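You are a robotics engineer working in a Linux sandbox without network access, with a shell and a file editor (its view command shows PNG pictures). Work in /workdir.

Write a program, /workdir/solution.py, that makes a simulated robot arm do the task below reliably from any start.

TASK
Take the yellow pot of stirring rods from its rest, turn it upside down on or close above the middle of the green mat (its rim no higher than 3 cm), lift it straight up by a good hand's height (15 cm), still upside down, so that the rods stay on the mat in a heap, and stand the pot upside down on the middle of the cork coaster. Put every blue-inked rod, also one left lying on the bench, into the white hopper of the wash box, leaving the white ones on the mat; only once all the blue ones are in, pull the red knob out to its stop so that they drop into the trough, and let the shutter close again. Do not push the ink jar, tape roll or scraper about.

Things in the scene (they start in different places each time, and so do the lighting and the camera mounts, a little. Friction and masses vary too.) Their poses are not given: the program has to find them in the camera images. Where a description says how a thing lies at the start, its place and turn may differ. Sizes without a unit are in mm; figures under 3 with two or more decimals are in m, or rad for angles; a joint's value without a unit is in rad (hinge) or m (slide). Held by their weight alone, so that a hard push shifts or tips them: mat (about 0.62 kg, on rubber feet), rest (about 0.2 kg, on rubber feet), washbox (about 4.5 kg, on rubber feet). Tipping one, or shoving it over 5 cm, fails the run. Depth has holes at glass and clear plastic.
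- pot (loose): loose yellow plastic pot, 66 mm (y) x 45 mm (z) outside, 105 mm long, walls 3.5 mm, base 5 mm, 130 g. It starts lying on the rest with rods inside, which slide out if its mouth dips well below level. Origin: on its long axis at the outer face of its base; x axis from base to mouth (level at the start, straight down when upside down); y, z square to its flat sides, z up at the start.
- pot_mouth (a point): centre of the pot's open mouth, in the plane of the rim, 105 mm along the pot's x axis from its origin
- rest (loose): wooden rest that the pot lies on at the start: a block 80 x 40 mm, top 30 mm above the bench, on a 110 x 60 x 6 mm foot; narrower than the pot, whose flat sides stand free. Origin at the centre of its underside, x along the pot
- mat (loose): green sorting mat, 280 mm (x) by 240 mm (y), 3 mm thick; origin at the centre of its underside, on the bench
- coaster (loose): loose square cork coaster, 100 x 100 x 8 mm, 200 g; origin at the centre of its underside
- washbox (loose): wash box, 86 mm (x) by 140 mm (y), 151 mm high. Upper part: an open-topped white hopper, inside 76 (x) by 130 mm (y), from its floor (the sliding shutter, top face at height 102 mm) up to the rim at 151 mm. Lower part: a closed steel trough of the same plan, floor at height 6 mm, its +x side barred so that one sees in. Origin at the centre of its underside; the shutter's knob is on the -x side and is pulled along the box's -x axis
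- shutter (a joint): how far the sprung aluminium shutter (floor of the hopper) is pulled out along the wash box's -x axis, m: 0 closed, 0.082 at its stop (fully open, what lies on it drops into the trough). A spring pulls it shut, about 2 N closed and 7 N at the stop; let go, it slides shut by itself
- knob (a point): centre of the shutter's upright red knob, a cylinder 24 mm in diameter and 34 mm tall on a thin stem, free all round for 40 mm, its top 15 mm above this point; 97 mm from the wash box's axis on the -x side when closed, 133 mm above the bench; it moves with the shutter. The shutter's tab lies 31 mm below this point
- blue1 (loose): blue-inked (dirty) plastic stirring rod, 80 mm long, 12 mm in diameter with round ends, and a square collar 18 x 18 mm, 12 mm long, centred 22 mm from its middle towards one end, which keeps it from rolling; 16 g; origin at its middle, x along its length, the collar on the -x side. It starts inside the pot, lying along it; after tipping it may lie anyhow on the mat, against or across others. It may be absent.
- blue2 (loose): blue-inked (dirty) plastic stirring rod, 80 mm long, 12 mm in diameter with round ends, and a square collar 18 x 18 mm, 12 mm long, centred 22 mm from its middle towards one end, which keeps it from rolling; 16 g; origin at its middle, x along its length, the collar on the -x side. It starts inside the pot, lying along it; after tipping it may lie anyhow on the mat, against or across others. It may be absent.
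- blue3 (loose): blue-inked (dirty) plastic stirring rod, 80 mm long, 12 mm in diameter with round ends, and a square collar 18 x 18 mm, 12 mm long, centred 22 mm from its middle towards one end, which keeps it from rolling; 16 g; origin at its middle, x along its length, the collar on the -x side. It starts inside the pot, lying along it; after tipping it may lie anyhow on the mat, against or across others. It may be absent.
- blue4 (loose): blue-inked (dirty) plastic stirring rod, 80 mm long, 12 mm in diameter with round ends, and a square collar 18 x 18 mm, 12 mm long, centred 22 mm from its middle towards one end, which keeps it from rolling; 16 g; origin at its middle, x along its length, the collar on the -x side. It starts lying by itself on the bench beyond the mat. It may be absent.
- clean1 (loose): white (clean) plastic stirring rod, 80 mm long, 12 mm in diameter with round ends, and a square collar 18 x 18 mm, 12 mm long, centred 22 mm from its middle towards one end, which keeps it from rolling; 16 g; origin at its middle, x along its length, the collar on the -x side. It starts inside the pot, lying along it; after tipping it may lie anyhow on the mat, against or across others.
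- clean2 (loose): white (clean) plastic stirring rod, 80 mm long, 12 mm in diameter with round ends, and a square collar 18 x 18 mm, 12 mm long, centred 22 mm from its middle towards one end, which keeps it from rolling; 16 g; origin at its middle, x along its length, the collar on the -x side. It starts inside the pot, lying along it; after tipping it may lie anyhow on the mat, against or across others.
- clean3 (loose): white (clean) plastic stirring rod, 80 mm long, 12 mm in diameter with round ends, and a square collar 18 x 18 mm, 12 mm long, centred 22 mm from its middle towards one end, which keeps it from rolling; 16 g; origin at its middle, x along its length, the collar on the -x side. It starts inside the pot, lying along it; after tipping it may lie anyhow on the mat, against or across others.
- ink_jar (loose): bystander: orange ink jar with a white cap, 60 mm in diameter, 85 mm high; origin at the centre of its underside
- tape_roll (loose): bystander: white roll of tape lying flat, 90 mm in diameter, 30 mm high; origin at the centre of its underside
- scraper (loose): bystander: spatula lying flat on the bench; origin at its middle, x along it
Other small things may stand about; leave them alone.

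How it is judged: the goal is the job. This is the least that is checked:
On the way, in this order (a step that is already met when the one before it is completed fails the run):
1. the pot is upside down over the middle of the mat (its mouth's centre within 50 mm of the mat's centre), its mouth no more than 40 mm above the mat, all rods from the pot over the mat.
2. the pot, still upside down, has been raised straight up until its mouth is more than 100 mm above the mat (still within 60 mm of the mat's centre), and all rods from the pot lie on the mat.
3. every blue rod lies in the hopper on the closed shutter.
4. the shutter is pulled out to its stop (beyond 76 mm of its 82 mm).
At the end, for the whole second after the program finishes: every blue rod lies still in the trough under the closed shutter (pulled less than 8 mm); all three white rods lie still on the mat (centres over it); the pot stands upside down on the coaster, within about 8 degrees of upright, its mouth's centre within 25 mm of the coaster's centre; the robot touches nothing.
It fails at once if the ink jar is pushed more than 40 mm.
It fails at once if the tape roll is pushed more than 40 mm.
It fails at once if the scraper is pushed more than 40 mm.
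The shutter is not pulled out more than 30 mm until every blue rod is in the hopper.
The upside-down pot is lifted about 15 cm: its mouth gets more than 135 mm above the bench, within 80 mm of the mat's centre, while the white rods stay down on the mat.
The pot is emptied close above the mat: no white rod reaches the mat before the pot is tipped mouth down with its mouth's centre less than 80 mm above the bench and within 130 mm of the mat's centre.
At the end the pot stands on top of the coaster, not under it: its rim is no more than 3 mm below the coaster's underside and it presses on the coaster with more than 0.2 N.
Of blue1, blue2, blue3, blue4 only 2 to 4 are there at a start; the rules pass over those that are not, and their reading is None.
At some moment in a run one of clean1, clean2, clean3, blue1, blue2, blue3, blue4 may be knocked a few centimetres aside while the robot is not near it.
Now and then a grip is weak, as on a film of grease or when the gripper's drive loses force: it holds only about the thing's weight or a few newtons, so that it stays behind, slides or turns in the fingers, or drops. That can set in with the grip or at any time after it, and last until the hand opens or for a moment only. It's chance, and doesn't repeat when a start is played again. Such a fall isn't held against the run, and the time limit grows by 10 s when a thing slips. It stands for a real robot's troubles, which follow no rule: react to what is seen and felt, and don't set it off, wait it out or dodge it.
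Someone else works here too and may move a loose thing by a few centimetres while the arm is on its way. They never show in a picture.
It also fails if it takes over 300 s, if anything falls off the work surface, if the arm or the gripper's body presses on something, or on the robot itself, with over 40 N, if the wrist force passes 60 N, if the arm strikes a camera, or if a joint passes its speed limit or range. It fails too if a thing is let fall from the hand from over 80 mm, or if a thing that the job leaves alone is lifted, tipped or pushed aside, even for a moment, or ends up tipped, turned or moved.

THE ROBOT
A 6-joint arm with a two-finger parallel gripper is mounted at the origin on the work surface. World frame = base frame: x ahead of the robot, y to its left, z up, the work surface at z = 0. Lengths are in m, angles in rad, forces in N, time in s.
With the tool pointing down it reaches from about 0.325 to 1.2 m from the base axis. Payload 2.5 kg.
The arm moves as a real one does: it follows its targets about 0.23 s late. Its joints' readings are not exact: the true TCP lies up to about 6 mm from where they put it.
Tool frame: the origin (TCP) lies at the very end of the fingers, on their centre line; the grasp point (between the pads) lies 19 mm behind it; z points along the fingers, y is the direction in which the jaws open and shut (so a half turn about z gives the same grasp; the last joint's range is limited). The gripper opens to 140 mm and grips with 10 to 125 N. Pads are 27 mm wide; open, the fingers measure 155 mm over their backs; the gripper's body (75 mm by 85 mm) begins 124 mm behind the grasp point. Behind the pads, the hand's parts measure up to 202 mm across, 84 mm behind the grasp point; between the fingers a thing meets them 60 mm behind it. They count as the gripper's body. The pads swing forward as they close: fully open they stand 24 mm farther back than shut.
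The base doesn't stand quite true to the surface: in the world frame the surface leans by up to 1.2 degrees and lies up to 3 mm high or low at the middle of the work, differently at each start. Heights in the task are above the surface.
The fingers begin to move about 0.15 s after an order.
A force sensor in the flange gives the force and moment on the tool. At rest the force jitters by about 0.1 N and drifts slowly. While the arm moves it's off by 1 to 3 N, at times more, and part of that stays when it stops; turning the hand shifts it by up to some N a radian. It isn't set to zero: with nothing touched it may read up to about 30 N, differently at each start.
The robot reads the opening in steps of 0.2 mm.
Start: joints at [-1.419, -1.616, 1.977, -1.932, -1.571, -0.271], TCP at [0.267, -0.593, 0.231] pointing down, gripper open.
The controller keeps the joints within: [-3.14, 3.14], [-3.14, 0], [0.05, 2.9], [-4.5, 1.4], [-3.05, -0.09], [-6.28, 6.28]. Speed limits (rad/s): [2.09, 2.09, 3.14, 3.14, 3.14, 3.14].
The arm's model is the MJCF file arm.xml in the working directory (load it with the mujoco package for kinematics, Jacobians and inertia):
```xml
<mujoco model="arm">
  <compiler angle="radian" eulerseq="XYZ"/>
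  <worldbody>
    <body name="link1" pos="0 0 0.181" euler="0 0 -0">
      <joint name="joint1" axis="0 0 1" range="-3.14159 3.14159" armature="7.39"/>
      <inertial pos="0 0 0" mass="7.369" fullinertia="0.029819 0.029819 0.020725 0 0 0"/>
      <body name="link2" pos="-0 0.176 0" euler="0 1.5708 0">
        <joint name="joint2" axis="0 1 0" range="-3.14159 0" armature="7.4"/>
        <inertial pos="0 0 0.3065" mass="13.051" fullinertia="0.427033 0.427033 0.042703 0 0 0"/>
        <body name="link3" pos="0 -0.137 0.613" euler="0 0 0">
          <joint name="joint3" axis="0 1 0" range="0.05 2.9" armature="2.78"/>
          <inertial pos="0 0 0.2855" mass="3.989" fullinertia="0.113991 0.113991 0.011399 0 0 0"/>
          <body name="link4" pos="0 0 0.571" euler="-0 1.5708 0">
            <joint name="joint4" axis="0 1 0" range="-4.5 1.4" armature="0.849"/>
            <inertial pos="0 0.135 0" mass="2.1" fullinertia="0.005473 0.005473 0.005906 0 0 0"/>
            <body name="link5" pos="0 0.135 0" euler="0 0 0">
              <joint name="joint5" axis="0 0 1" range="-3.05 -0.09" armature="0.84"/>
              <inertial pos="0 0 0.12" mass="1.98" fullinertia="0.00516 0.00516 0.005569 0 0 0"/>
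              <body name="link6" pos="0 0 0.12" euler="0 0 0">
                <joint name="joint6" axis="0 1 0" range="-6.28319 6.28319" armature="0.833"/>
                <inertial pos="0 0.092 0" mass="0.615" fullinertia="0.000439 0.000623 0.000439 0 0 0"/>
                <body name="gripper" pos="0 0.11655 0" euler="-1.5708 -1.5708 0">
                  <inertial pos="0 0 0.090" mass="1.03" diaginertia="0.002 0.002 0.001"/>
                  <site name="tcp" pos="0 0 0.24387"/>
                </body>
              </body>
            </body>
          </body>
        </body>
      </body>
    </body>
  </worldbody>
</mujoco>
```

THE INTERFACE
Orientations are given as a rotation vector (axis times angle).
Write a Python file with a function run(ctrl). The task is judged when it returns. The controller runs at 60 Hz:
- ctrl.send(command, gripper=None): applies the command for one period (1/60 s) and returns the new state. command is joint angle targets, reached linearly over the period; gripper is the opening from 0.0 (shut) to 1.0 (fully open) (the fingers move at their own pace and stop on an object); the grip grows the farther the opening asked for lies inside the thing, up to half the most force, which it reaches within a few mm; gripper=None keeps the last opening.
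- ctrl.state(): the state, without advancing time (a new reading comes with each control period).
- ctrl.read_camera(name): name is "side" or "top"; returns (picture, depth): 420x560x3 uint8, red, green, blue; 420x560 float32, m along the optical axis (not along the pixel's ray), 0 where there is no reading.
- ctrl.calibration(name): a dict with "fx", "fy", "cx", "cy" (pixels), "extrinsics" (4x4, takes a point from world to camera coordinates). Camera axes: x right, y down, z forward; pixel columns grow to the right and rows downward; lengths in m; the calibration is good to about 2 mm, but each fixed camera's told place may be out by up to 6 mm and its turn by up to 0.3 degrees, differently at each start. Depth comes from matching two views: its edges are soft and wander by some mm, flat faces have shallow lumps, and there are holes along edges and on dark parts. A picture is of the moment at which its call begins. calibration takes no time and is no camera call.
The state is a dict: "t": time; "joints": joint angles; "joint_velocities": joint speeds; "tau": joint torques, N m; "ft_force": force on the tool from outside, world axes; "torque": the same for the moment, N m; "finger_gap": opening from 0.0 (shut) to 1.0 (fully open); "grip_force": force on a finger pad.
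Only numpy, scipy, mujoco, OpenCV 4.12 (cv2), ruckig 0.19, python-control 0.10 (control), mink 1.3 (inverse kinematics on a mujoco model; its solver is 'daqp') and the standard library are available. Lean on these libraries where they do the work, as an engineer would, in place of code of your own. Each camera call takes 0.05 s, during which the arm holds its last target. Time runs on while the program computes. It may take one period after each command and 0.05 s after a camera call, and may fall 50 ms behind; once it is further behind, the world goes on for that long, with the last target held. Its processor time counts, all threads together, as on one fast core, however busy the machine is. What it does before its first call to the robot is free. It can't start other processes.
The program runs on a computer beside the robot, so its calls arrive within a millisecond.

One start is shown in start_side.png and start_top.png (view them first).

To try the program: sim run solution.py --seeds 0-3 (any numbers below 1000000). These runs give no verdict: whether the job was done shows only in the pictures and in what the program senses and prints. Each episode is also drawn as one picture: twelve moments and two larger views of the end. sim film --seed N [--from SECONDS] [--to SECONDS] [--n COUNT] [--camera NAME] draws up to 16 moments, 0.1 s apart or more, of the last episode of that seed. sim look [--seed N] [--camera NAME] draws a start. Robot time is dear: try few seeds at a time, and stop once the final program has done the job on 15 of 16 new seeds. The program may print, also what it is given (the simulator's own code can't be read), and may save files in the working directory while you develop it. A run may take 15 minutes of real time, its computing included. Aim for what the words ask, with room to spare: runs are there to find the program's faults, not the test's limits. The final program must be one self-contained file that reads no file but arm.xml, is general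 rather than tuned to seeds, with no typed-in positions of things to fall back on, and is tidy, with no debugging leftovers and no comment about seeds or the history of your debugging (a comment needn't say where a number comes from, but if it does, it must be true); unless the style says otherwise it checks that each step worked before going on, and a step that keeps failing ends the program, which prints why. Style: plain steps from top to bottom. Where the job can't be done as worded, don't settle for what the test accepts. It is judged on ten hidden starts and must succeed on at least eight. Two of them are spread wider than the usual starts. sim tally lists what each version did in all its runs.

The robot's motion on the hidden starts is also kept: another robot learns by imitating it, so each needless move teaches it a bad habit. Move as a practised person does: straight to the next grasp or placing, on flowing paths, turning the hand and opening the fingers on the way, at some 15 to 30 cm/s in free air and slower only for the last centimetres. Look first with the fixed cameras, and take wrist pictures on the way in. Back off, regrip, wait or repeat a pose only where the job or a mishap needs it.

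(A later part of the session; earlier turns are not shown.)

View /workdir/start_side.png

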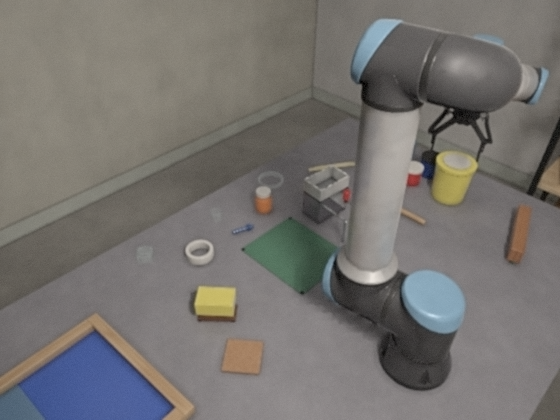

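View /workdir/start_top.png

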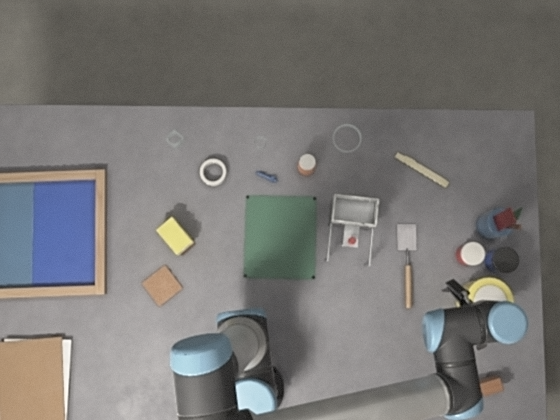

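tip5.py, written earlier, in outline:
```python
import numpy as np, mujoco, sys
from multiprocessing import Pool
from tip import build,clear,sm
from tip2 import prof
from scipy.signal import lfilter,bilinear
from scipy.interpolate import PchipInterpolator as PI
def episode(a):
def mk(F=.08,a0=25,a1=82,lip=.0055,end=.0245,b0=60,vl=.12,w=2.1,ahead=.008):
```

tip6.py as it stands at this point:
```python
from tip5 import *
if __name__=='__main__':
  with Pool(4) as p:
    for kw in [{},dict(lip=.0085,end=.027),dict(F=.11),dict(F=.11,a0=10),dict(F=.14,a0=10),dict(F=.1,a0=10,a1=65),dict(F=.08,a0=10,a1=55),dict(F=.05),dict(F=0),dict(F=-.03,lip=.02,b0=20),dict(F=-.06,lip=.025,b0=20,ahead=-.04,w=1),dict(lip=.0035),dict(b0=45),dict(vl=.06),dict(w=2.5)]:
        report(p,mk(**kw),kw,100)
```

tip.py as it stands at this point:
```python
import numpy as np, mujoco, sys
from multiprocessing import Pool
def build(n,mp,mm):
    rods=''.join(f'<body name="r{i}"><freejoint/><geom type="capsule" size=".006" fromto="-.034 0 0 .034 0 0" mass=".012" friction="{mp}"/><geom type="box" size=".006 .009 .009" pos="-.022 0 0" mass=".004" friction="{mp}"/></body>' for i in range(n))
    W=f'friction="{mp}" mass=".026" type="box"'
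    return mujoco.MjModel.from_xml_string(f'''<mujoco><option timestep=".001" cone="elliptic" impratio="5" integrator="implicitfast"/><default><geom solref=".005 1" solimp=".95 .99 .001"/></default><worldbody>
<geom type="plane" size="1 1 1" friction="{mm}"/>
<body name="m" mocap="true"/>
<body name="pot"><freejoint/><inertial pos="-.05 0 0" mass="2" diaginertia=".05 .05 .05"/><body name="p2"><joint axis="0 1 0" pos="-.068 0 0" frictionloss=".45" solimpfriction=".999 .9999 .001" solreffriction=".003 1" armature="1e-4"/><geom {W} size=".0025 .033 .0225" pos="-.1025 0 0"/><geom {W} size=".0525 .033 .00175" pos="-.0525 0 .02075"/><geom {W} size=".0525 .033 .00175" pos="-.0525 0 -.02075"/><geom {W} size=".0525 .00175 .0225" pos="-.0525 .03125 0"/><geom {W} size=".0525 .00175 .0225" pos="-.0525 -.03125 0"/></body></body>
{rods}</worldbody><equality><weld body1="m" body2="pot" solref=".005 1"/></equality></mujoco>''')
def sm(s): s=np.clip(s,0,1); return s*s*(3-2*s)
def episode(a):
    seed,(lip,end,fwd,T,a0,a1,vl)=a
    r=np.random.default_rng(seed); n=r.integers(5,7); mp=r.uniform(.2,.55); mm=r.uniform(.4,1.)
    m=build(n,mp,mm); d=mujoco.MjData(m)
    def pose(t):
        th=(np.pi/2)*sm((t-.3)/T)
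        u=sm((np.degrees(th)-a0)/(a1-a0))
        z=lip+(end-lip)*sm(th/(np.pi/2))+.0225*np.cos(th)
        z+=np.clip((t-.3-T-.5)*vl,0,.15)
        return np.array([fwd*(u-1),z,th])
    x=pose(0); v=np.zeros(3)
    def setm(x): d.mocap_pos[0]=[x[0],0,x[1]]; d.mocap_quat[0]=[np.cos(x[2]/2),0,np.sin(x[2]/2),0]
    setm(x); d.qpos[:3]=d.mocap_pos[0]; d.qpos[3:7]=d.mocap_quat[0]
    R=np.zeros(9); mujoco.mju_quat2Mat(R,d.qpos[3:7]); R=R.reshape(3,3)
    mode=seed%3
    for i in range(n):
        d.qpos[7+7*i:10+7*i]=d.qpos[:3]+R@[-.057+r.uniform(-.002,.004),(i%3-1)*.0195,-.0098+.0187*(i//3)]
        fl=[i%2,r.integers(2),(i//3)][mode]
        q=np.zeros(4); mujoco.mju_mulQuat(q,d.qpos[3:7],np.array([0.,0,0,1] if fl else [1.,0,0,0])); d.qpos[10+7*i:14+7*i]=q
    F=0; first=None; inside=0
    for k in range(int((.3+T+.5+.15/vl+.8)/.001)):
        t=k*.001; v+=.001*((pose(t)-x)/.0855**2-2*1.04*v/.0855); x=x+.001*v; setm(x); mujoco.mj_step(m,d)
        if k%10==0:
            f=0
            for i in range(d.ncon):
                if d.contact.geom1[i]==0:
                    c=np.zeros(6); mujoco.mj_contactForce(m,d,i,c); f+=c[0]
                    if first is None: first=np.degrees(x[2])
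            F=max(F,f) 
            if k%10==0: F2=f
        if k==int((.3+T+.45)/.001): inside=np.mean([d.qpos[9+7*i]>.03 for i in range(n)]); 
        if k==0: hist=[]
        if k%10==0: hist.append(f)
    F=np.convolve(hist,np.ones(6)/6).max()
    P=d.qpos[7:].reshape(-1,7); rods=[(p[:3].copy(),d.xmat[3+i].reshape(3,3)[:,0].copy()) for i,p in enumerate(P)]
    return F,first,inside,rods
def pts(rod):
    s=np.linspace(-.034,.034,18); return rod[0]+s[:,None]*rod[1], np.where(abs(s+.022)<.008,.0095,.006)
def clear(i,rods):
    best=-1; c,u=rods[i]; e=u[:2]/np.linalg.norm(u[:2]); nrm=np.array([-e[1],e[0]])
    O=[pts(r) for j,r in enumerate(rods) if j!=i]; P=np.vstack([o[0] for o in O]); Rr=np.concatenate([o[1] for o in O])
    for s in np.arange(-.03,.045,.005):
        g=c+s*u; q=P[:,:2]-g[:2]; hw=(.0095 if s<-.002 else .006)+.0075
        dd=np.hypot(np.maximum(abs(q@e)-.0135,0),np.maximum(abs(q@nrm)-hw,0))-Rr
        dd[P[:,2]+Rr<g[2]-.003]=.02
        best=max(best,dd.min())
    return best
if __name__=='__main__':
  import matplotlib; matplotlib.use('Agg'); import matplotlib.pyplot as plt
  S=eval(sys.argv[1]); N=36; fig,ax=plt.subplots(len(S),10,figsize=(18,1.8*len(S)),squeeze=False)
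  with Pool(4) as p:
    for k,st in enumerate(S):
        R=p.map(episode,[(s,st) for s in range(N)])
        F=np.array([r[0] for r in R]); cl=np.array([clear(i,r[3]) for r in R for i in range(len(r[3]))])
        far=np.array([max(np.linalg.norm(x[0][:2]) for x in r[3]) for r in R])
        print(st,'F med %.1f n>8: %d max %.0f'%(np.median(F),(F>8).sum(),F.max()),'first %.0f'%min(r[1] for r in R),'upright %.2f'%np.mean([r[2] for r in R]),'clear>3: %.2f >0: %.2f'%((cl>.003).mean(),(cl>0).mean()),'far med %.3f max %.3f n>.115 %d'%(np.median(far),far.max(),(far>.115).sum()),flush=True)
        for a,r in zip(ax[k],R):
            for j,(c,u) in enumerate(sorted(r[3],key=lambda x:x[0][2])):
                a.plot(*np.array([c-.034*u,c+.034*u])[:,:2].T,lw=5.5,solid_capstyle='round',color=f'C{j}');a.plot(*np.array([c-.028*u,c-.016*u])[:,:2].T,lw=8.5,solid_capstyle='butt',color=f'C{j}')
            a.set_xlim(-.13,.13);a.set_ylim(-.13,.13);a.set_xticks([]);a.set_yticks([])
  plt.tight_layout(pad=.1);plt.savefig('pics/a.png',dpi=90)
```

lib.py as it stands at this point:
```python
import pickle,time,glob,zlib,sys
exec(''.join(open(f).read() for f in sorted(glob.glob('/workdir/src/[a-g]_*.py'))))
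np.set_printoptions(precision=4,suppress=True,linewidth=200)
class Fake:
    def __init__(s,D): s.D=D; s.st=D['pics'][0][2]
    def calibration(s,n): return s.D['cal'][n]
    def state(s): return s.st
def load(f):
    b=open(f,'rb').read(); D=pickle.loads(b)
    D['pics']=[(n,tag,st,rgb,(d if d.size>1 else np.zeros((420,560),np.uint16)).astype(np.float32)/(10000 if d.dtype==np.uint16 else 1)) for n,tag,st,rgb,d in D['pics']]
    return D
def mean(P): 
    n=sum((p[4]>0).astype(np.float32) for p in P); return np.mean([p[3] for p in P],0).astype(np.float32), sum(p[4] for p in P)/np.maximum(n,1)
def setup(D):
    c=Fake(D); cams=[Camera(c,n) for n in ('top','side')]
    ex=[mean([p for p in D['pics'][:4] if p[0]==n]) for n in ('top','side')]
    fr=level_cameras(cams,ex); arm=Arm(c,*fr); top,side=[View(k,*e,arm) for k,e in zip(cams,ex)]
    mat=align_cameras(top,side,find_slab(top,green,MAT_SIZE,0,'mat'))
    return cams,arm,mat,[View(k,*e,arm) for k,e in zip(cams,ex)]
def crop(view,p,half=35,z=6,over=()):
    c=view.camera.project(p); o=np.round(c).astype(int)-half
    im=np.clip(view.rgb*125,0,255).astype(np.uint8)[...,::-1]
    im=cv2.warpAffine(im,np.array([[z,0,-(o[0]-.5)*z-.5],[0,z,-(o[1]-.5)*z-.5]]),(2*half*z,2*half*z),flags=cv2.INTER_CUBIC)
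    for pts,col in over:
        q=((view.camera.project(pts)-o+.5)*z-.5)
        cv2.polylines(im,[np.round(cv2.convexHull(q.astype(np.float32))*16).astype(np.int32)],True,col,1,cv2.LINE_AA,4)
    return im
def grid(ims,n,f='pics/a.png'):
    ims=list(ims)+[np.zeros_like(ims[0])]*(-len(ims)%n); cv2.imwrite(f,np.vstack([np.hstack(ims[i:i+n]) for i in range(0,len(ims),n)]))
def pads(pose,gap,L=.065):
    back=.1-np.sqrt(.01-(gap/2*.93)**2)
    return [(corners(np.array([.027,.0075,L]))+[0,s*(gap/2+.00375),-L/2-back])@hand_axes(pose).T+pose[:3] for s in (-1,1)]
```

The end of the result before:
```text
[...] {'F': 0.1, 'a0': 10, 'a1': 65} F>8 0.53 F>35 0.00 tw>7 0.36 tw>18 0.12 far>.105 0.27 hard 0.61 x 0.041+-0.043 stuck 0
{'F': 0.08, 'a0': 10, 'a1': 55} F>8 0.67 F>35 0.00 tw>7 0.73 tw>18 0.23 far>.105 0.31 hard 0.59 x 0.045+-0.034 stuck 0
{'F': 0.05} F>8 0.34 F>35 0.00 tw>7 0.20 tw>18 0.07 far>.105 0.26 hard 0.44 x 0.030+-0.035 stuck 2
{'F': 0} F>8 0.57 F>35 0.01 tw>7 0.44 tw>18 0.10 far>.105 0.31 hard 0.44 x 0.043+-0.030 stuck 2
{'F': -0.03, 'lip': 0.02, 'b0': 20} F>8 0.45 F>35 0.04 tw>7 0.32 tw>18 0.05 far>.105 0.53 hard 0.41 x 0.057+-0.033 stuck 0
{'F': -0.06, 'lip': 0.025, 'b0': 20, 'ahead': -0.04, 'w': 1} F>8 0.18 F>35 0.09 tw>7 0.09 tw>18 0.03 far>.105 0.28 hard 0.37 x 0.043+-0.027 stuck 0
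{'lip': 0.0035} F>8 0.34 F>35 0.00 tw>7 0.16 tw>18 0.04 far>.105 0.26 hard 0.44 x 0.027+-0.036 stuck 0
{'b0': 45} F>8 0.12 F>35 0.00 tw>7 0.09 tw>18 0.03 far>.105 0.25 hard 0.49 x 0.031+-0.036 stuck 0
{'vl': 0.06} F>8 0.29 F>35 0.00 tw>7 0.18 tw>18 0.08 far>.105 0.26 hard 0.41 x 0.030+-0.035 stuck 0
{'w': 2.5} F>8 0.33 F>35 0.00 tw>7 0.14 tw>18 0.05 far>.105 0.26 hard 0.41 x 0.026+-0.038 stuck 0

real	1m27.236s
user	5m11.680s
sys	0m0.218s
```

```bash
cd /workdir; cat > tip7.py <<'E'
from tip5 import *
def st(v): return (np.r_[v[:5],v[5]],np.r_[.027,v[6:10],v[10]],v[11]*20,.12)
lo=np.r_[[-.13]*5,-.025,[.005]*4,.015,.04]; hi=np.r_[[.06]*5,.02,[.045]*4,.026,.105]
def cost(r): return r['F']/30+min(r['tw'],25)/10+np.clip((r['far']-.085)/.02,0,2.5)+.6*min(r['hard'],2)+3*(r['high']>.06)
if __name__=='__main__':
  with Pool(4) as p:
   for mu in ([-.09,-.09,-.08,-.045,-.02,-.015,.012,.007,.01,.022,.026,.105],[.0,0.,0.,-.015,-.025,-.025,.025,.025,.03,.035,.026,.06]):
    mu=np.array(mu); sd=np.r_[[.016]*5,.008,[.006]*4,.003,.012]; r=np.random.default_rng(0)
    for g in range(10):
        E=r.normal(size=(14,12)); V=np.clip(mu+sd*np.r_[E,-E],lo,hi)
        R=p.map(episode,[(g*100+s,st(v),None) for v in V for s in range(24)])
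        C=np.array([cost(x) for x in R]).reshape(28,24).mean(1); b=np.argsort(C)[:7]
        mu=V[b].mean(0); sd=.7*sd+.3*V[b].std(0); print(g,C[b].mean().round(2),C.mean().round(2),mu.round(3),flush=True)
    report(p,st(mu),'',200)
E
time python tip7.py
```

```text
0 0.75 1.31 [-0.084 -0.09  -0.094 -0.062 -0.019 -0.013  0.01   0.006  0.013  0.023
  0.025  0.097]
1 0.65 1.11 [-0.096 -0.085 -0.103 -0.062 -0.021 -0.014  0.012  0.006  0.015  0.024
  0.026  0.099]
2 0.75 1.04 [-0.103 -0.086 -0.095 -0.061 -0.02  -0.018  0.01   0.008  0.016  0.024
  0.025  0.095]
3 0.73 1.11 [-0.101 -0.085 -0.096 -0.062 -0.024 -0.019  0.009  0.008  0.016  0.027
  0.025  0.094]
4 0.53 0.85 [-0.094 -0.087 -0.096 -0.06  -0.018 -0.018  0.009  0.009  0.014  0.027
  0.025  0.09 ]
5 0.54 0.76 [-0.1   -0.083 -0.095 -0.058 -0.025 -0.018  0.009  0.01   0.012  0.027
  0.025  0.088]
6 0.5 0.69 [-0.105 -0.083 -0.093 -0.064 -0.024 -0.018  0.008  0.01   0.014  0.025
  0.025  0.087]
7 0.5 0.73 [-0.099 -0.083 -0.088 -0.06  -0.018 -0.017  0.011  0.01   0.012  0.026
  0.025  0.083]
8 0.6 0.76 [-0.106 -0.081 -0.08  -0.056 -0.016 -0.017  0.009  0.009  0.012  0.027
  0.025  0.083]
9 0.62 0.81 [-0.113 -0.074 -0.085 -0.057 -0.026 -0.016  0.01   0.008  0.014  0.025
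  0.025  0.08 ]
 F>8 0.03 F>35 0.01 tw>7 0.00 tw>18 0.00 far>.105 0.00 hard 0.59 x -0.005+-0.014 stuck 0
0 0.84 1.49 [ 0.009 -0.006 -0.008 -0.035 -0.027 -0.022  0.025  0.023  0.031  0.035
  0.025  0.048]
1 0.72 1.29 [-0.     0.    -0.015 -0.046 -0.025 -0.021  0.029  0.019  0.032  0.034
  0.025  0.05 ]
2 0.57 0.96 [-0.01  -0.004 -0.007 -0.061 -0.019 -0.017  0.027  0.019  0.033  0.032
  0.024  0.046]
3 0.56 1.01 [-0.006 -0.005 -0.004 -0.065 -0.026 -0.019  0.026  0.02   0.035  0.033
  0.025  0.045]
4 0.47 0.73 [-0.006 -0.007 -0.01  -0.067 -0.022 -0.018  0.024  0.021  0.037  0.031
  0.025  0.044]
5 0.49 0.69 [-0.006 -0.007 -0.011 -0.067 -0.035 -0.019  0.02   0.02   0.039  0.033
  0.026  0.043]
6 0.4 0.56 [-0.005 -0.006 -0.015 -0.07  -0.034 -0.017  0.02   0.019  0.039  0.032
  0.026  0.041]
7 0.41 0.57 [-0.009 -0.007 -0.015 -0.073 -0.038 -0.016  0.017  0.019  0.041  0.031
  0.025  0.044]
8 0.45 0.58 [-0.006 -0.008 -0.018 -0.083 -0.04  -0.015  0.018  0.019  0.04   0.031
  0.025  0.042]
9 0.35 0.48 [-0.009 -0.005 -0.019 -0.08  -0.041 -0.015  0.018  0.019  0.041  0.03
  0.025  0.042]
 F>8 0.03 F>35 0.02 tw>7 0.00 tw>18 0.00 far>.105 0.01 hard 0.47 x 0.007+-0.022 stuck 0

real	12m0.301s
user	45m21.545s
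sys	0m1.281s
```

```bash
cd /workdir; cat > tip6.py <<'E'
from tip5 import *
def mk(F=.07,a0=36,a1=86,lip=.009,end=.025,b0=40,b1=76,vl=.12,w=1.75,ahead=-.014):
    K=np.linspace(0,90,19)
    return (ahead+F*(sm((K-a0)/(a1-a0))-1), lip+(end-lip)*sm((K-b0)/(b1-b0))+.018*(1-sm(K/25)),w,vl)
if __name__=='__main__':
  with Pool(4) as p:
    for kw in [{},dict(F=.055),dict(F=.085),dict(a0=45,a1=90),dict(a0=45,a1=90,F=.055),dict(a0=30,a1=80),dict(lip=.012,end=.028),dict(lip=.006,end=.022),dict(vl=.05),dict(vl=.28),dict(w=2.1),dict(w=1.4),dict(w=1.)]:
        report(p,mk(**kw),kw,200)
E
time python tip6.py
```

```text
{} F>8 0.07 F>35 0.01 tw>7 0.01 tw>18 0.01 far>.105 0.01 hard 0.64 x 0.004+-0.014 stuck 0
{'F': 0.055} F>8 0.03 F>35 0.00 tw>7 0.00 tw>18 0.00 far>.105 0.01 hard 0.64 x 0.003+-0.018 stuck 0
{'F': 0.085} F>8 0.05 F>35 0.01 tw>7 0.00 tw>18 0.00 far>.105 0.00 hard 0.66 x 0.002+-0.013 stuck 0
{'a0': 45, 'a1': 90} F>8 0.15 F>35 0.01 tw>7 0.01 tw>18 0.01 far>.105 0.00 hard 0.59 x -0.002+-0.012 stuck 1
{'a0': 45, 'a1': 90, 'F': 0.055} F>8 0.13 F>35 0.01 tw>7 0.00 tw>18 0.00 far>.105 0.00 hard 0.59 x 0.001+-0.012 stuck 0
{'a0': 30, 'a1': 80} F>8 0.07 F>35 0.00 tw>7 0.01 tw>18 0.01 far>.105 0.02 hard 0.57 x 0.007+-0.022 stuck 0
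{'lip': 0.012, 'end': 0.028} F>8 0.06 F>35 0.01 tw>7 0.00 tw>18 0.00 far>.105 0.00 hard 0.62 x 0.003+-0.015 stuck 0
{'lip': 0.006, 'end': 0.022} F>8 0.09 F>35 0.01 tw>7 0.04 tw>18 0.03 far>.105 0.00 hard 0.61 x 0.004+-0.014 stuck 0
{'vl': 0.05} F>8 0.07 F>35 0.01 tw>7 0.01 tw>18 0.01 far>.105 0.01 hard 0.61 x 0.003+-0.013 stuck 0
{'vl': 0.28} F>8 0.07 F>35 0.01 tw>7 0.01 tw>18 0.01 far>.105 0.01 hard 0.63 x 0.004+-0.013 stuck 0
{'w': 2.1} F>8 0.08 F>35 0.01 tw>7 0.01 tw>18 0.01 far>.105 0.04 hard 0.67 x 0.009+-0.016 stuck 0
{'w': 1.4} F>8 0.04 F>35 0.00 tw>7 0.01 tw>18 0.00 far>.105 0.00 hard 0.59 x -0.004+-0.012 stuck 0
{'w': 1.0} F>8 0.09 F>35 0.03 tw>7 0.01 tw>18 0.00 far>.105 0.00 hard 0.56 x -0.010+-0.009 stuck 0

real	2m22.726s
user	9m1.092s
sys	0m0.371s
```

```bash
cd /workdir; cat > src/f_rods.py <<'E'


# ---------------------------------------------------------------- choosing a grasp on a rod

# A rod's pose is (x, y, z, yaw, pitch) of its middle, heading away from the collar. As an obstacle it is a row of balls.
BALLS_AT = np.linspace(-0.034, 0.034, 18)
BALL_RADII = np.where(np.abs(BALLS_AT - COLLAR_AT) < 0.005, 0.010, ROD_RADIUS)
PAD_HALF, PAD_THICKNESS = 0.0135, 0.0075

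Grasp = collections.namedtuple("Grasp", "merit rod land pose opening along")


def rod_balls(rod):
    return rod[:3] + BALLS_AT[:, None] * turn(*rod[3:])[:, 0]


def lies_under(rod, other):
    offsets = rod_balls(other)[:, None] - rod_balls(rod)
    return ((np.hypot(offsets[..., 0], offsets[..., 1]) < 0.010) & (offsets[..., 2] > 0.005)).any()


def rod_grasps(index, rods, floor):
    """Ways to take one rod, with the fingers coming straight down, or down beyond its end and then along it."""
    rod, others = rods[index], [other for k, other in enumerate(rods) if k != index]
    axes = turn(rod[3])
    balls = (np.concatenate([rod_balls(other) for other in others] + [[UP]]) - [*rod[:2], 0]) @ axes
    radii = np.r_[np.tile(BALL_RADII, len(others)), 0.0]
    balls[-1] = 1.0
    covered = sum(lies_under(rod, other) for other in others)
    spares = np.arange(0.001, 0.0091, 0.001)

    def fingers(along, tip, half):
        """Room for the two fingers, and how far from the rod each goes to have it."""
        lengthwise = np.maximum(np.abs(balls[:, 0] - along) - PAD_HALF, 0)
        below = np.maximum(tip - balls[:, 2], 0)
        rooms, places = [], []
        for side in (1, -1):
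            sideways = np.maximum(side * balls[:, 1] - (half + spares[:, None] + PAD_THICKNESS), -side * balls[:, 1])
            room = (np.sqrt(lengthwise ** 2 + np.maximum(sideways, 0) ** 2 + below ** 2) - radii).min(1)
            room = np.minimum(room, spares)
            rooms.append(room.max())
            places.append(half + spares[room.argmax()])
        return min(rooms), places

    def hand(along, tip, places):
        return np.r_[rod[:2] + (axes @ [along, (places[0] - places[1]) / 2, 0])[:2], tip, rod[3], 0]

    grasps = []
    for along in np.arange(-0.044, 0.0441, 0.004):
        height = rod[2] + np.clip(along, -0.034, 0.034) * np.tan(rod[4])
        half = 0.010 if abs(along - COLLAR_AT) < PAD_HALF + 0.009 else ROD_RADIUS
        tip = max(height - 0.006, floor + 0.002)
        room, places = fingers(along, max(height - 0.003, tip), half)
        merit = min(room, 0.006) - 0.03 * abs(along - 0.004) - 0.15 * max(abs(along) - 0.034, 0) - COVER * covered
        grasps.append(Grasp(merit, index, hand(along, tip, places), hand(along, tip, places), sum(places), along))
    for along in (0.032, -0.030):
        half = ROD_RADIUS if along > 0 else 0.010
        tip = max(rod[2] + along * np.tan(rod[4]) - 0.007, floor + 0.002)
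        places = [half + 0.003] * 2
        for run_up in np.arange(0.008, 0.06, 0.004):
            start = along + np.sign(along) * run_up
            if fingers(start, tip, half)[0] > 0.0029:
                merit = SLIDE - 0.02 * run_up - 0.001 * (along < 0) - COVER * covered
                grasps.append(Grasp(merit, index, hand(start, tip, places), hand(along, tip, places), sum(places), along))
                break
    return grasps
E
cat > pick.py <<'E'
import os; os.environ['OMP_NUM_THREADS']=os.environ['OPENBLAS_NUM_THREADS']='1'
import lib; from lib import *
from multiprocessing import Pool
import tip5,tip6
def heap(s):
    r=tip5.episode((s,tip6.mk(F=.058,w=1.7,end=.024,ahead=-.01),None)); return r['Q'],r['mp'],r['touch']
def build(n,mp,mu):
    rods=''.join(f'<body><freejoint/><geom type="capsule" size=".006" fromto="-.034 0 0 .034 0 0" mass=".012" friction="{mp}"/><geom type="box" size=".006 .009 .009" pos="-.022 0 0" mass=".004" friction="{mp}"/></body>' for i in range(n))
    pad=lambda s,nm:f'<body><joint name="{nm}" type="slide" axis="0 {s} 0" armature=".5" damping="60"/><geom type="box" size=".0135 .00375 .033" pos="0 {s*.00375} .033" friction="{mu}" mass=".03"/></body>'
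    return mujoco.MjModel.from_xml_string(f'''<mujoco><option timestep=".001" cone="elliptic" impratio="5" integrator="implicitfast"/><default><geom solref=".005 1" solimp=".95 .99 .001"/></default><worldbody>
<geom type="plane" size="1 1 1" friction="{mp}"/><body name="m" mocap="true"/><body name="h" gravcomp="1"><freejoint/><inertial pos="0 0 .03" mass="1" diaginertia=".05 .05 .05"/>{pad(1,'a')}{pad(-1,'b')}</body>{rods}</worldbody>
<equality><weld body1="m" body2="h" solref=".005 1"/><joint joint1="a" joint2="b" solref=".003 1"/></equality><actuator><position joint="a" kp="20000" forcerange="-40 40"/><position joint="b" kp="20000" forcerange="-40 40"/></actuator></mujoco>''')
def trial(a):
    seed,(Q,mp,_),cfg=a; lib.__dict__.update(cfg); r=np.random.default_rng(seed); n=len(Q); m=build(n,mp,r.uniform(.6,1.2)); d=mujoco.MjData(m)
    d.qpos[9:]=Q.ravel(); S=dict(p=np.array([0,0,.1,0.]),g=.03)
    def force():
        f=0;c=np.zeros(6)
        for i in np.nonzero((d.contact.geom1==1)|(d.contact.geom1==2)|(d.contact.geom2==1)|(d.contact.geom2==2))[0]: mujoco.mj_contactForce(m,d,i,c); f+=c[0]
        return f
    def move(p,v,g=None,guard=False):
        p0=S['p'].copy(); g0=S['g']; g=g0 if g is None else g; N=int(max(np.linalg.norm(p-p0)/v,abs(g-g0)/.25,.02)*200)
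        for k in range(1,N+1):
            S['p']=p0+(p-p0)*k/N; S['g']=g0+(g-g0)*k/N; d.mocap_pos[0]=S['p'][:3]; d.ctrl[:]=S['g']/2; mujoco.mj_step(m,d,5)
            if guard and force()>12: move(S['p']+[0,0,.0007,0],.05); return True
    def put(p,g):
        S['p']=p;S['g']=g; d.qpos[:3]=d.mocap_pos[0]=p[:3]; d.qpos[3:7]=d.mocap_quat[0]=[np.cos(p[3]/2),0,0,np.sin(p[3]/2)]; d.qpos[7:9]=d.ctrl[:]=g/2; d.qvel[:8]=0
    put(np.array([0,0,.2,0]),.03); mujoco.mj_step(m,d,100); alive=list(range(n)); ev=[]; bias=r.normal(size=2)*.001; tried=[]
    while len(alive)>3 and len(ev)<14:
        R=[]
        for i in alive:
            u=d.xmat[5+i].reshape(3,3)[:,0]; R.append(np.r_[d.xpos[5+i],np.arctan2(u[1],u[0]),np.arcsin(u[2])]+r.normal(size=5)*[.0008,.0008,.0015,.025,.03])
        G=[g for k in range(3,len(alive)) for g in rod_grasps(k,R,0.)]
        g=max(G,key=lambda g:g.merit-sum(.003*(np.linalg.norm(g.land[:2]-t)<.012) for t in tried)); tried.append(g.land[:2])
        off=np.r_[bias,r.normal()*.0006,0]; land=g.land[:4]+off; put(np.r_[land[:2],.045,land[3]],g.opening)
        hit=move(land,.03,guard=True); slide=np.any(g.land!=g.pose); kind='s' if slide else 'd'
        if hit and S['p'][2]>land[2]+.009: ev.append(kind+'-blocked'); continue
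        if slide: move(np.r_[g.pose[:2]+bias,S['p'][2],land[3]],.05)
        move(S['p'],1,.009); mujoco.mj_step(m,d,150); gap=d.qpos[7:9].sum()
        if gap<.0105 or gap>.0225: ev.append(kind+('-miss' if gap<.0105 else '-two')); move(S['p'],1,max(g.opening,gap+.004)); move(S['p']+[0,0,.05,0],.1); mujoco.mj_step(m,d,300); continue
        move(S['p']+[0,0,.1,0],.12); move(S['p']+[.03,0,0,0],.15); mujoco.mj_step(m,d,300); up=[i for i in alive if d.xpos[5+i,2]>.06]
        ev.append(kind+('' if up and min(up)>=3 and len(up)==1 else '-lost' if not up else '-WHITE' if min(up)<3 else '-2blue'))
        if up and min(up)<3: return ev,0
        for i in up: alive.remove(i); d.qpos[9+7*i:12+7*i]=[.5+.1*i,.5,.01]
    return ev,max(np.abs(d.xpos[5+i,:2]).max() for i in range(3))
if __name__=='__main__':
  with Pool(4) as p:
    if not os.path.exists('data/heaps.pkl'): pickle.dump(p.map(heap,range(200)),open('data/heaps.pkl','wb'))
    H=pickle.load(open('data/heaps.pkl','rb')); print('first touch',np.percentile([h[2] for h in H],[0,10,50,100]))
    for cfg in eval(sys.argv[1]):
        R=p.map(trial,[(i,h,cfg) for i,h in enumerate(H)]); ex=np.array([sum('-' in e for e in r[0]) for r in R])
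        print(cfg,dict(sorted(collections.Counter(e for r in R for e in r[0]).items())),'extra',np.bincount(ex),'far',np.sum([r[1]>.11 for r in R]),flush=True)
E
python - <<'E'
s=open('/workdir/tip5.py').read()
s=s.replace("high=max(","Q=P.copy(),mp=mp,touch=np.degrees(X[10*np.argmax(np.array(hist)>0),2]),high=max(")
open('/workdir/tip5.py','w').write(s)
E
time python pick.py "[dict(SLIDE=s,COVER=.002) for s in (-1,-.002,0,.002)]"
```

```text
first touch [23.1776 26.813  33.3424 46.7346]
{'SLIDE': -1, 'COVER': 0.002} {'d': 405, 'd-WHITE': 23, 'd-blocked': 207, 'd-lost': 4, 'd-miss': 68, 'd-two': 1} extra [112  38  19   9   2   1   5   1   1   1   1   2   3   5] far 1
{'SLIDE': -0.002, 'COVER': 0.002} {'d': 334, 'd-WHITE': 16, 'd-blocked': 17, 'd-lost': 1, 'd-miss': 16, 'd-two': 1, 's': 65, 's-WHITE': 19, 's-blocked': 2, 's-miss': 5} extra [133  58   8   1] far 1
{'SLIDE': 0, 'COVER': 0.002} {'d': 288, 'd-WHITE': 10, 'd-blocked': 3, 'd-lost': 1, 'd-miss': 5, 'd-two': 1, 's': 96, 's-WHITE': 33, 's-miss': 4} extra [146  51   3] far 0
{'SLIDE': 0.002, 'COVER': 0.002} {'d': 239, 'd-WHITE': 7, 'd-two': 1, 's': 149, 's-WHITE': 34, 's-miss': 4} extra [155  44   1] far 0

real	0m57.155s
user	3m33.718s
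sys	0m0.411s
```

```bash
cd /workdir; cat > pick2.py <<'E'
import pick,inspect; from pick import *
import matplotlib; matplotlib.use('Agg'); import matplotlib.pyplot as plt
src=inspect.getsource(trial).replace("if up and min(up)<3: return ev,0","if up and min(up)<3: return ('W',R,g,[alive.index(u) for u in up],gap,ev)")
exec(src,pick.__dict__); H=pickle.load(open('data/heaps.pkl','rb'))
with Pool(4) as p: Rs=[r for r in p.map(pick.trial,[(i,h,eval(sys.argv[1])) for i,h in enumerate(H)]) if r[0]=='W']
fig,ax=plt.subplots(4,6,figsize=(18,12))
for a,(_,R,g,up,gap,ev) in zip(ax.ravel(),Rs):
    for j in np.argsort([r[2] for r in R]):
        B=rod_balls(R[j]); col='c' if j==g.rod else 'b' if j>=3 else 'orange' if j in up else 'w'
        for b,rr in zip(B,BALL_RADII): a.add_patch(plt.Circle(b[:2],rr,color=col,alpha=.8))
        for b in B[[0,-1]]: a.text(*b[:2],'%.0f'%(b[2]*1000),ha='center',va='center',color='r',fontsize=10)
    for P,c in ((g.land,'y'),(g.pose,'k')):
        for s in hand_shapes(P,g.opening)[:2]: a.plot(*s[[0,2,6,4,0],:2].T,c)
    a.set_facecolor('g');a.set_aspect(1);a.set_xlim(-.07,.07);a.set_ylim(-.07,.07);a.set_xticks([]);a.set_yticks([]);a.set_title(f'{ev[-1]} {up} tip {g.pose[2]*1000:.0f} gap {gap*1000:.1f} m {g.merit*1000:.1f}')
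plt.tight_layout();plt.savefig('pics/a.png',dpi=90)
E
python pick2.py "dict(SLIDE=0,COVER=.002)"
```

View /workdir/pics/a.png

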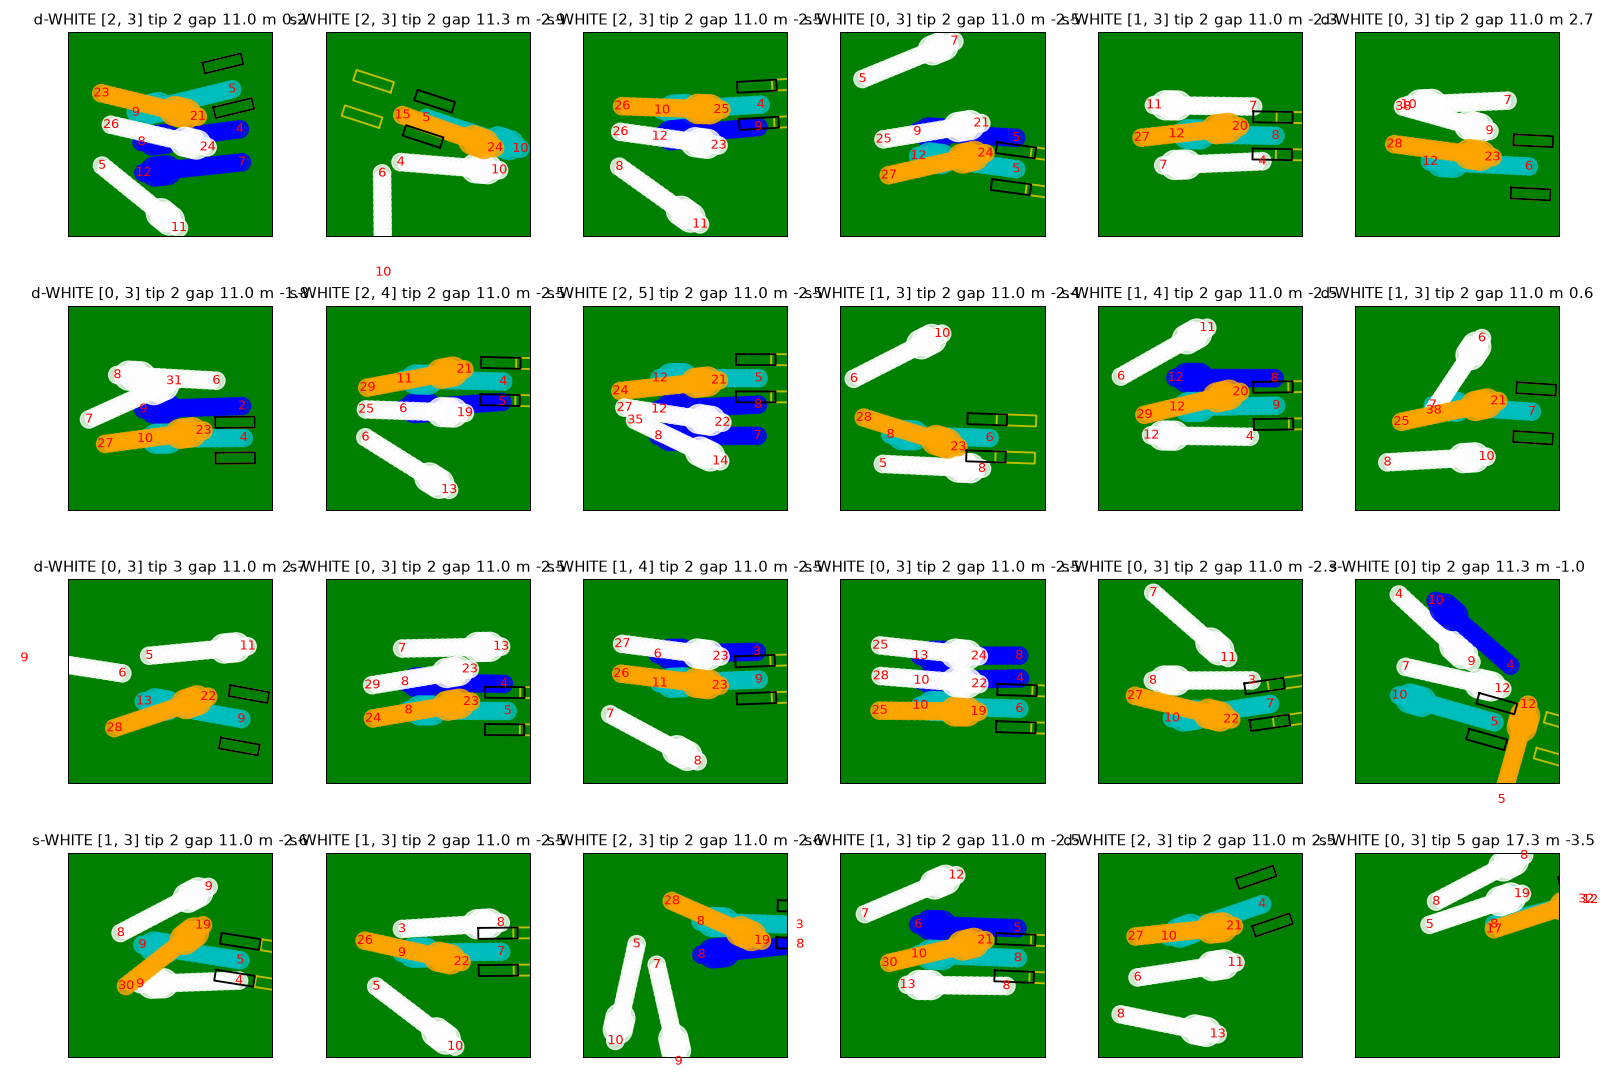

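```bash
cd /workdir; python - <<'E'
s=open('src/f_rods.py').read()
s=s.replace('''        for run_up in np.arange(0.008, 0.06, 0.004):
            start = along + np.sign(along) * run_up
''','''        across_the_way = (np.sign(along) * balls[:, 0] > 0.03) & (np.abs(balls[:, 1]) < 0.007) & (balls[:, 2] > tip)
        for run_up in np.arange(0.008, 0.06, 0.004):
            start = along + np.sign(along) * run_up
            if (across_the_way & (np.abs(balls[:, 0]) < abs(start) + PAD_HALF)).any():
                break
''')
open('src/f_rods.py','w').write(s)
s=open('pick.py').read()
s=s.replace("d.mocap_pos[0]=S['p'][:3]; d.ctrl","d.mocap_pos[0]=S['p'][:3]; d.mocap_quat[0]=Rotation.from_matrix(turn(S['p'][3],tl*k/N)).as_quat(scalar_first=True) if tl else d.mocap_quat[0]; d.ctrl").replace("guard=False):","guard=False,tl=0):")
s=s.replace("""        g=max(G,key=lambda g:g.merit-sum(.003*(np.linalg.norm(g.land[:2]-t)<.012) for t in tried)); tried.append(g.land[:2])
""","""        key=lambda g:g.merit-sum(.003*(np.linalg.norm(g.land[:2]-t)<.012) for t in tried)
        g=max(G,key=key); cov=[k for k in range(3) if lies_under(R[g.rod],R[k])]; W=False
        if lib.MODE=='aside' and cov: g=max([x for k in cov for x in rod_grasps(k,R,0.)],key=key); W=True
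        tried.append(g.land[:2])
""")
s=s.replace("""        move(S['p']+[0,0,.1,0],.12);""","""        if lib.MODE=='tilt' and cov: sg=np.sign(g.along); move(S['p']+[*(sg*lib.PULL*heading(land[3])[:2]),.05,0],.06,tl=sg*lib.TILT)
        if lib.MODE=='side' and cov:
            sg=np.sign(g.along); p0=S['p'].copy(); move(p0+[*(sg*lib.PULL*heading(land[3])[:2]),.004,0],.15); mujoco.mj_step(m,d,100)
        move(S['p']+[0,0,.1,0],.12);""")
s=s.replace("""        ev.append(kind+('' if up""","""        if W:
            ev.append('aside' if len(up)==1 and up[0]<3 else 'aside-bad')
            for i in up: d.qpos[9+7*i:16+7*i]=[-.02,.075+.0*i,.012,1,0,0,0] if i%2 else [0,-.08-.015*i,.012,1,0,0,0]
            put(np.array([0,0,.2,0]),.03); mujoco.mj_step(m,d,200); continue
        ev.append(kind+('' if up""")
open('pick.py','w').write(s)
E
time python pick.py "[dict(SLIDE=.001,COVER=.003,MODE=m,PULL=p,TILT=t) for m,p,t in (('no',0,0),('aside',0,0),('tilt',.0,.6),('tilt',.03,.6),('tilt',.02,.8),('side',.05,0))]"
```

```text
first touch [23.1776 26.813  33.3424 46.7346]
{'SLIDE': 0.001, 'COVER': 0.003, 'MODE': 'no', 'PULL': 0, 'TILT': 0} {'d': 257, 'd-WHITE': 9, 'd-blocked': 3, 'd-miss': 2, 'd-two': 1, 's': 137, 's-WHITE': 29, 's-miss': 3} extra [157  40   2   1] far 0
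{'SLIDE': 0.001, 'COVER': 0.003, 'MODE': 'aside', 'PULL': 0, 'TILT': 0} {'aside': 157, 'aside-bad': 2, 'd': 305, 'd-blocked': 1, 'd-miss': 1, 'd-two': 7, 's': 156, 's-miss': 3} extra [188  10   2] far 26
{'SLIDE': 0.001, 'COVER': 0.003, 'MODE': 'tilt', 'PULL': 0.0, 'TILT': 0.6} {'d': 289, 'd-WHITE': 1, 'd-blocked': 3, 'd-miss': 2, 'd-two': 1, 's': 170, 's-WHITE': 1, 's-miss': 3} extra [192   6   1   1] far 0
{'SLIDE': 0.001, 'COVER': 0.003, 'MODE': 'tilt', 'PULL': 0.03, 'TILT': 0.6} {'d': 277, 'd-blocked': 14, 'd-miss': 3, 'd-two': 1, 's': 180, 's-WHITE': 4, 's-miss': 3} extra [185  12   2   0   0   0   0   0   0   1] far 0
{'SLIDE': 0.001, 'COVER': 0.003, 'MODE': 'tilt', 'PULL': 0.02, 'TILT': 0.8} {'d': 277, 'd-WHITE': 1, 'd-blocked': 6, 'd-miss': 3, 'd-two': 1, 's': 179, 's-WHITE': 4, 's-miss': 7} extra [186  11   1   0   1   1] far 0
{'SLIDE': 0.001, 'COVER': 0.003, 'MODE': 'side', 'PULL': 0.05, 'TILT': 0} {'d': 265, 'd-WHITE': 6, 'd-blocked': 20, 'd-miss': 5, 'd-two': 1, 's': 156, 's-WHITE': 17, 's-miss': 3} extra [166  28   3   2   0   0   0   0   0   0   0   0   1] far 3

real	1m21.088s
user	5m4.854s
sys	0m0.347s
```

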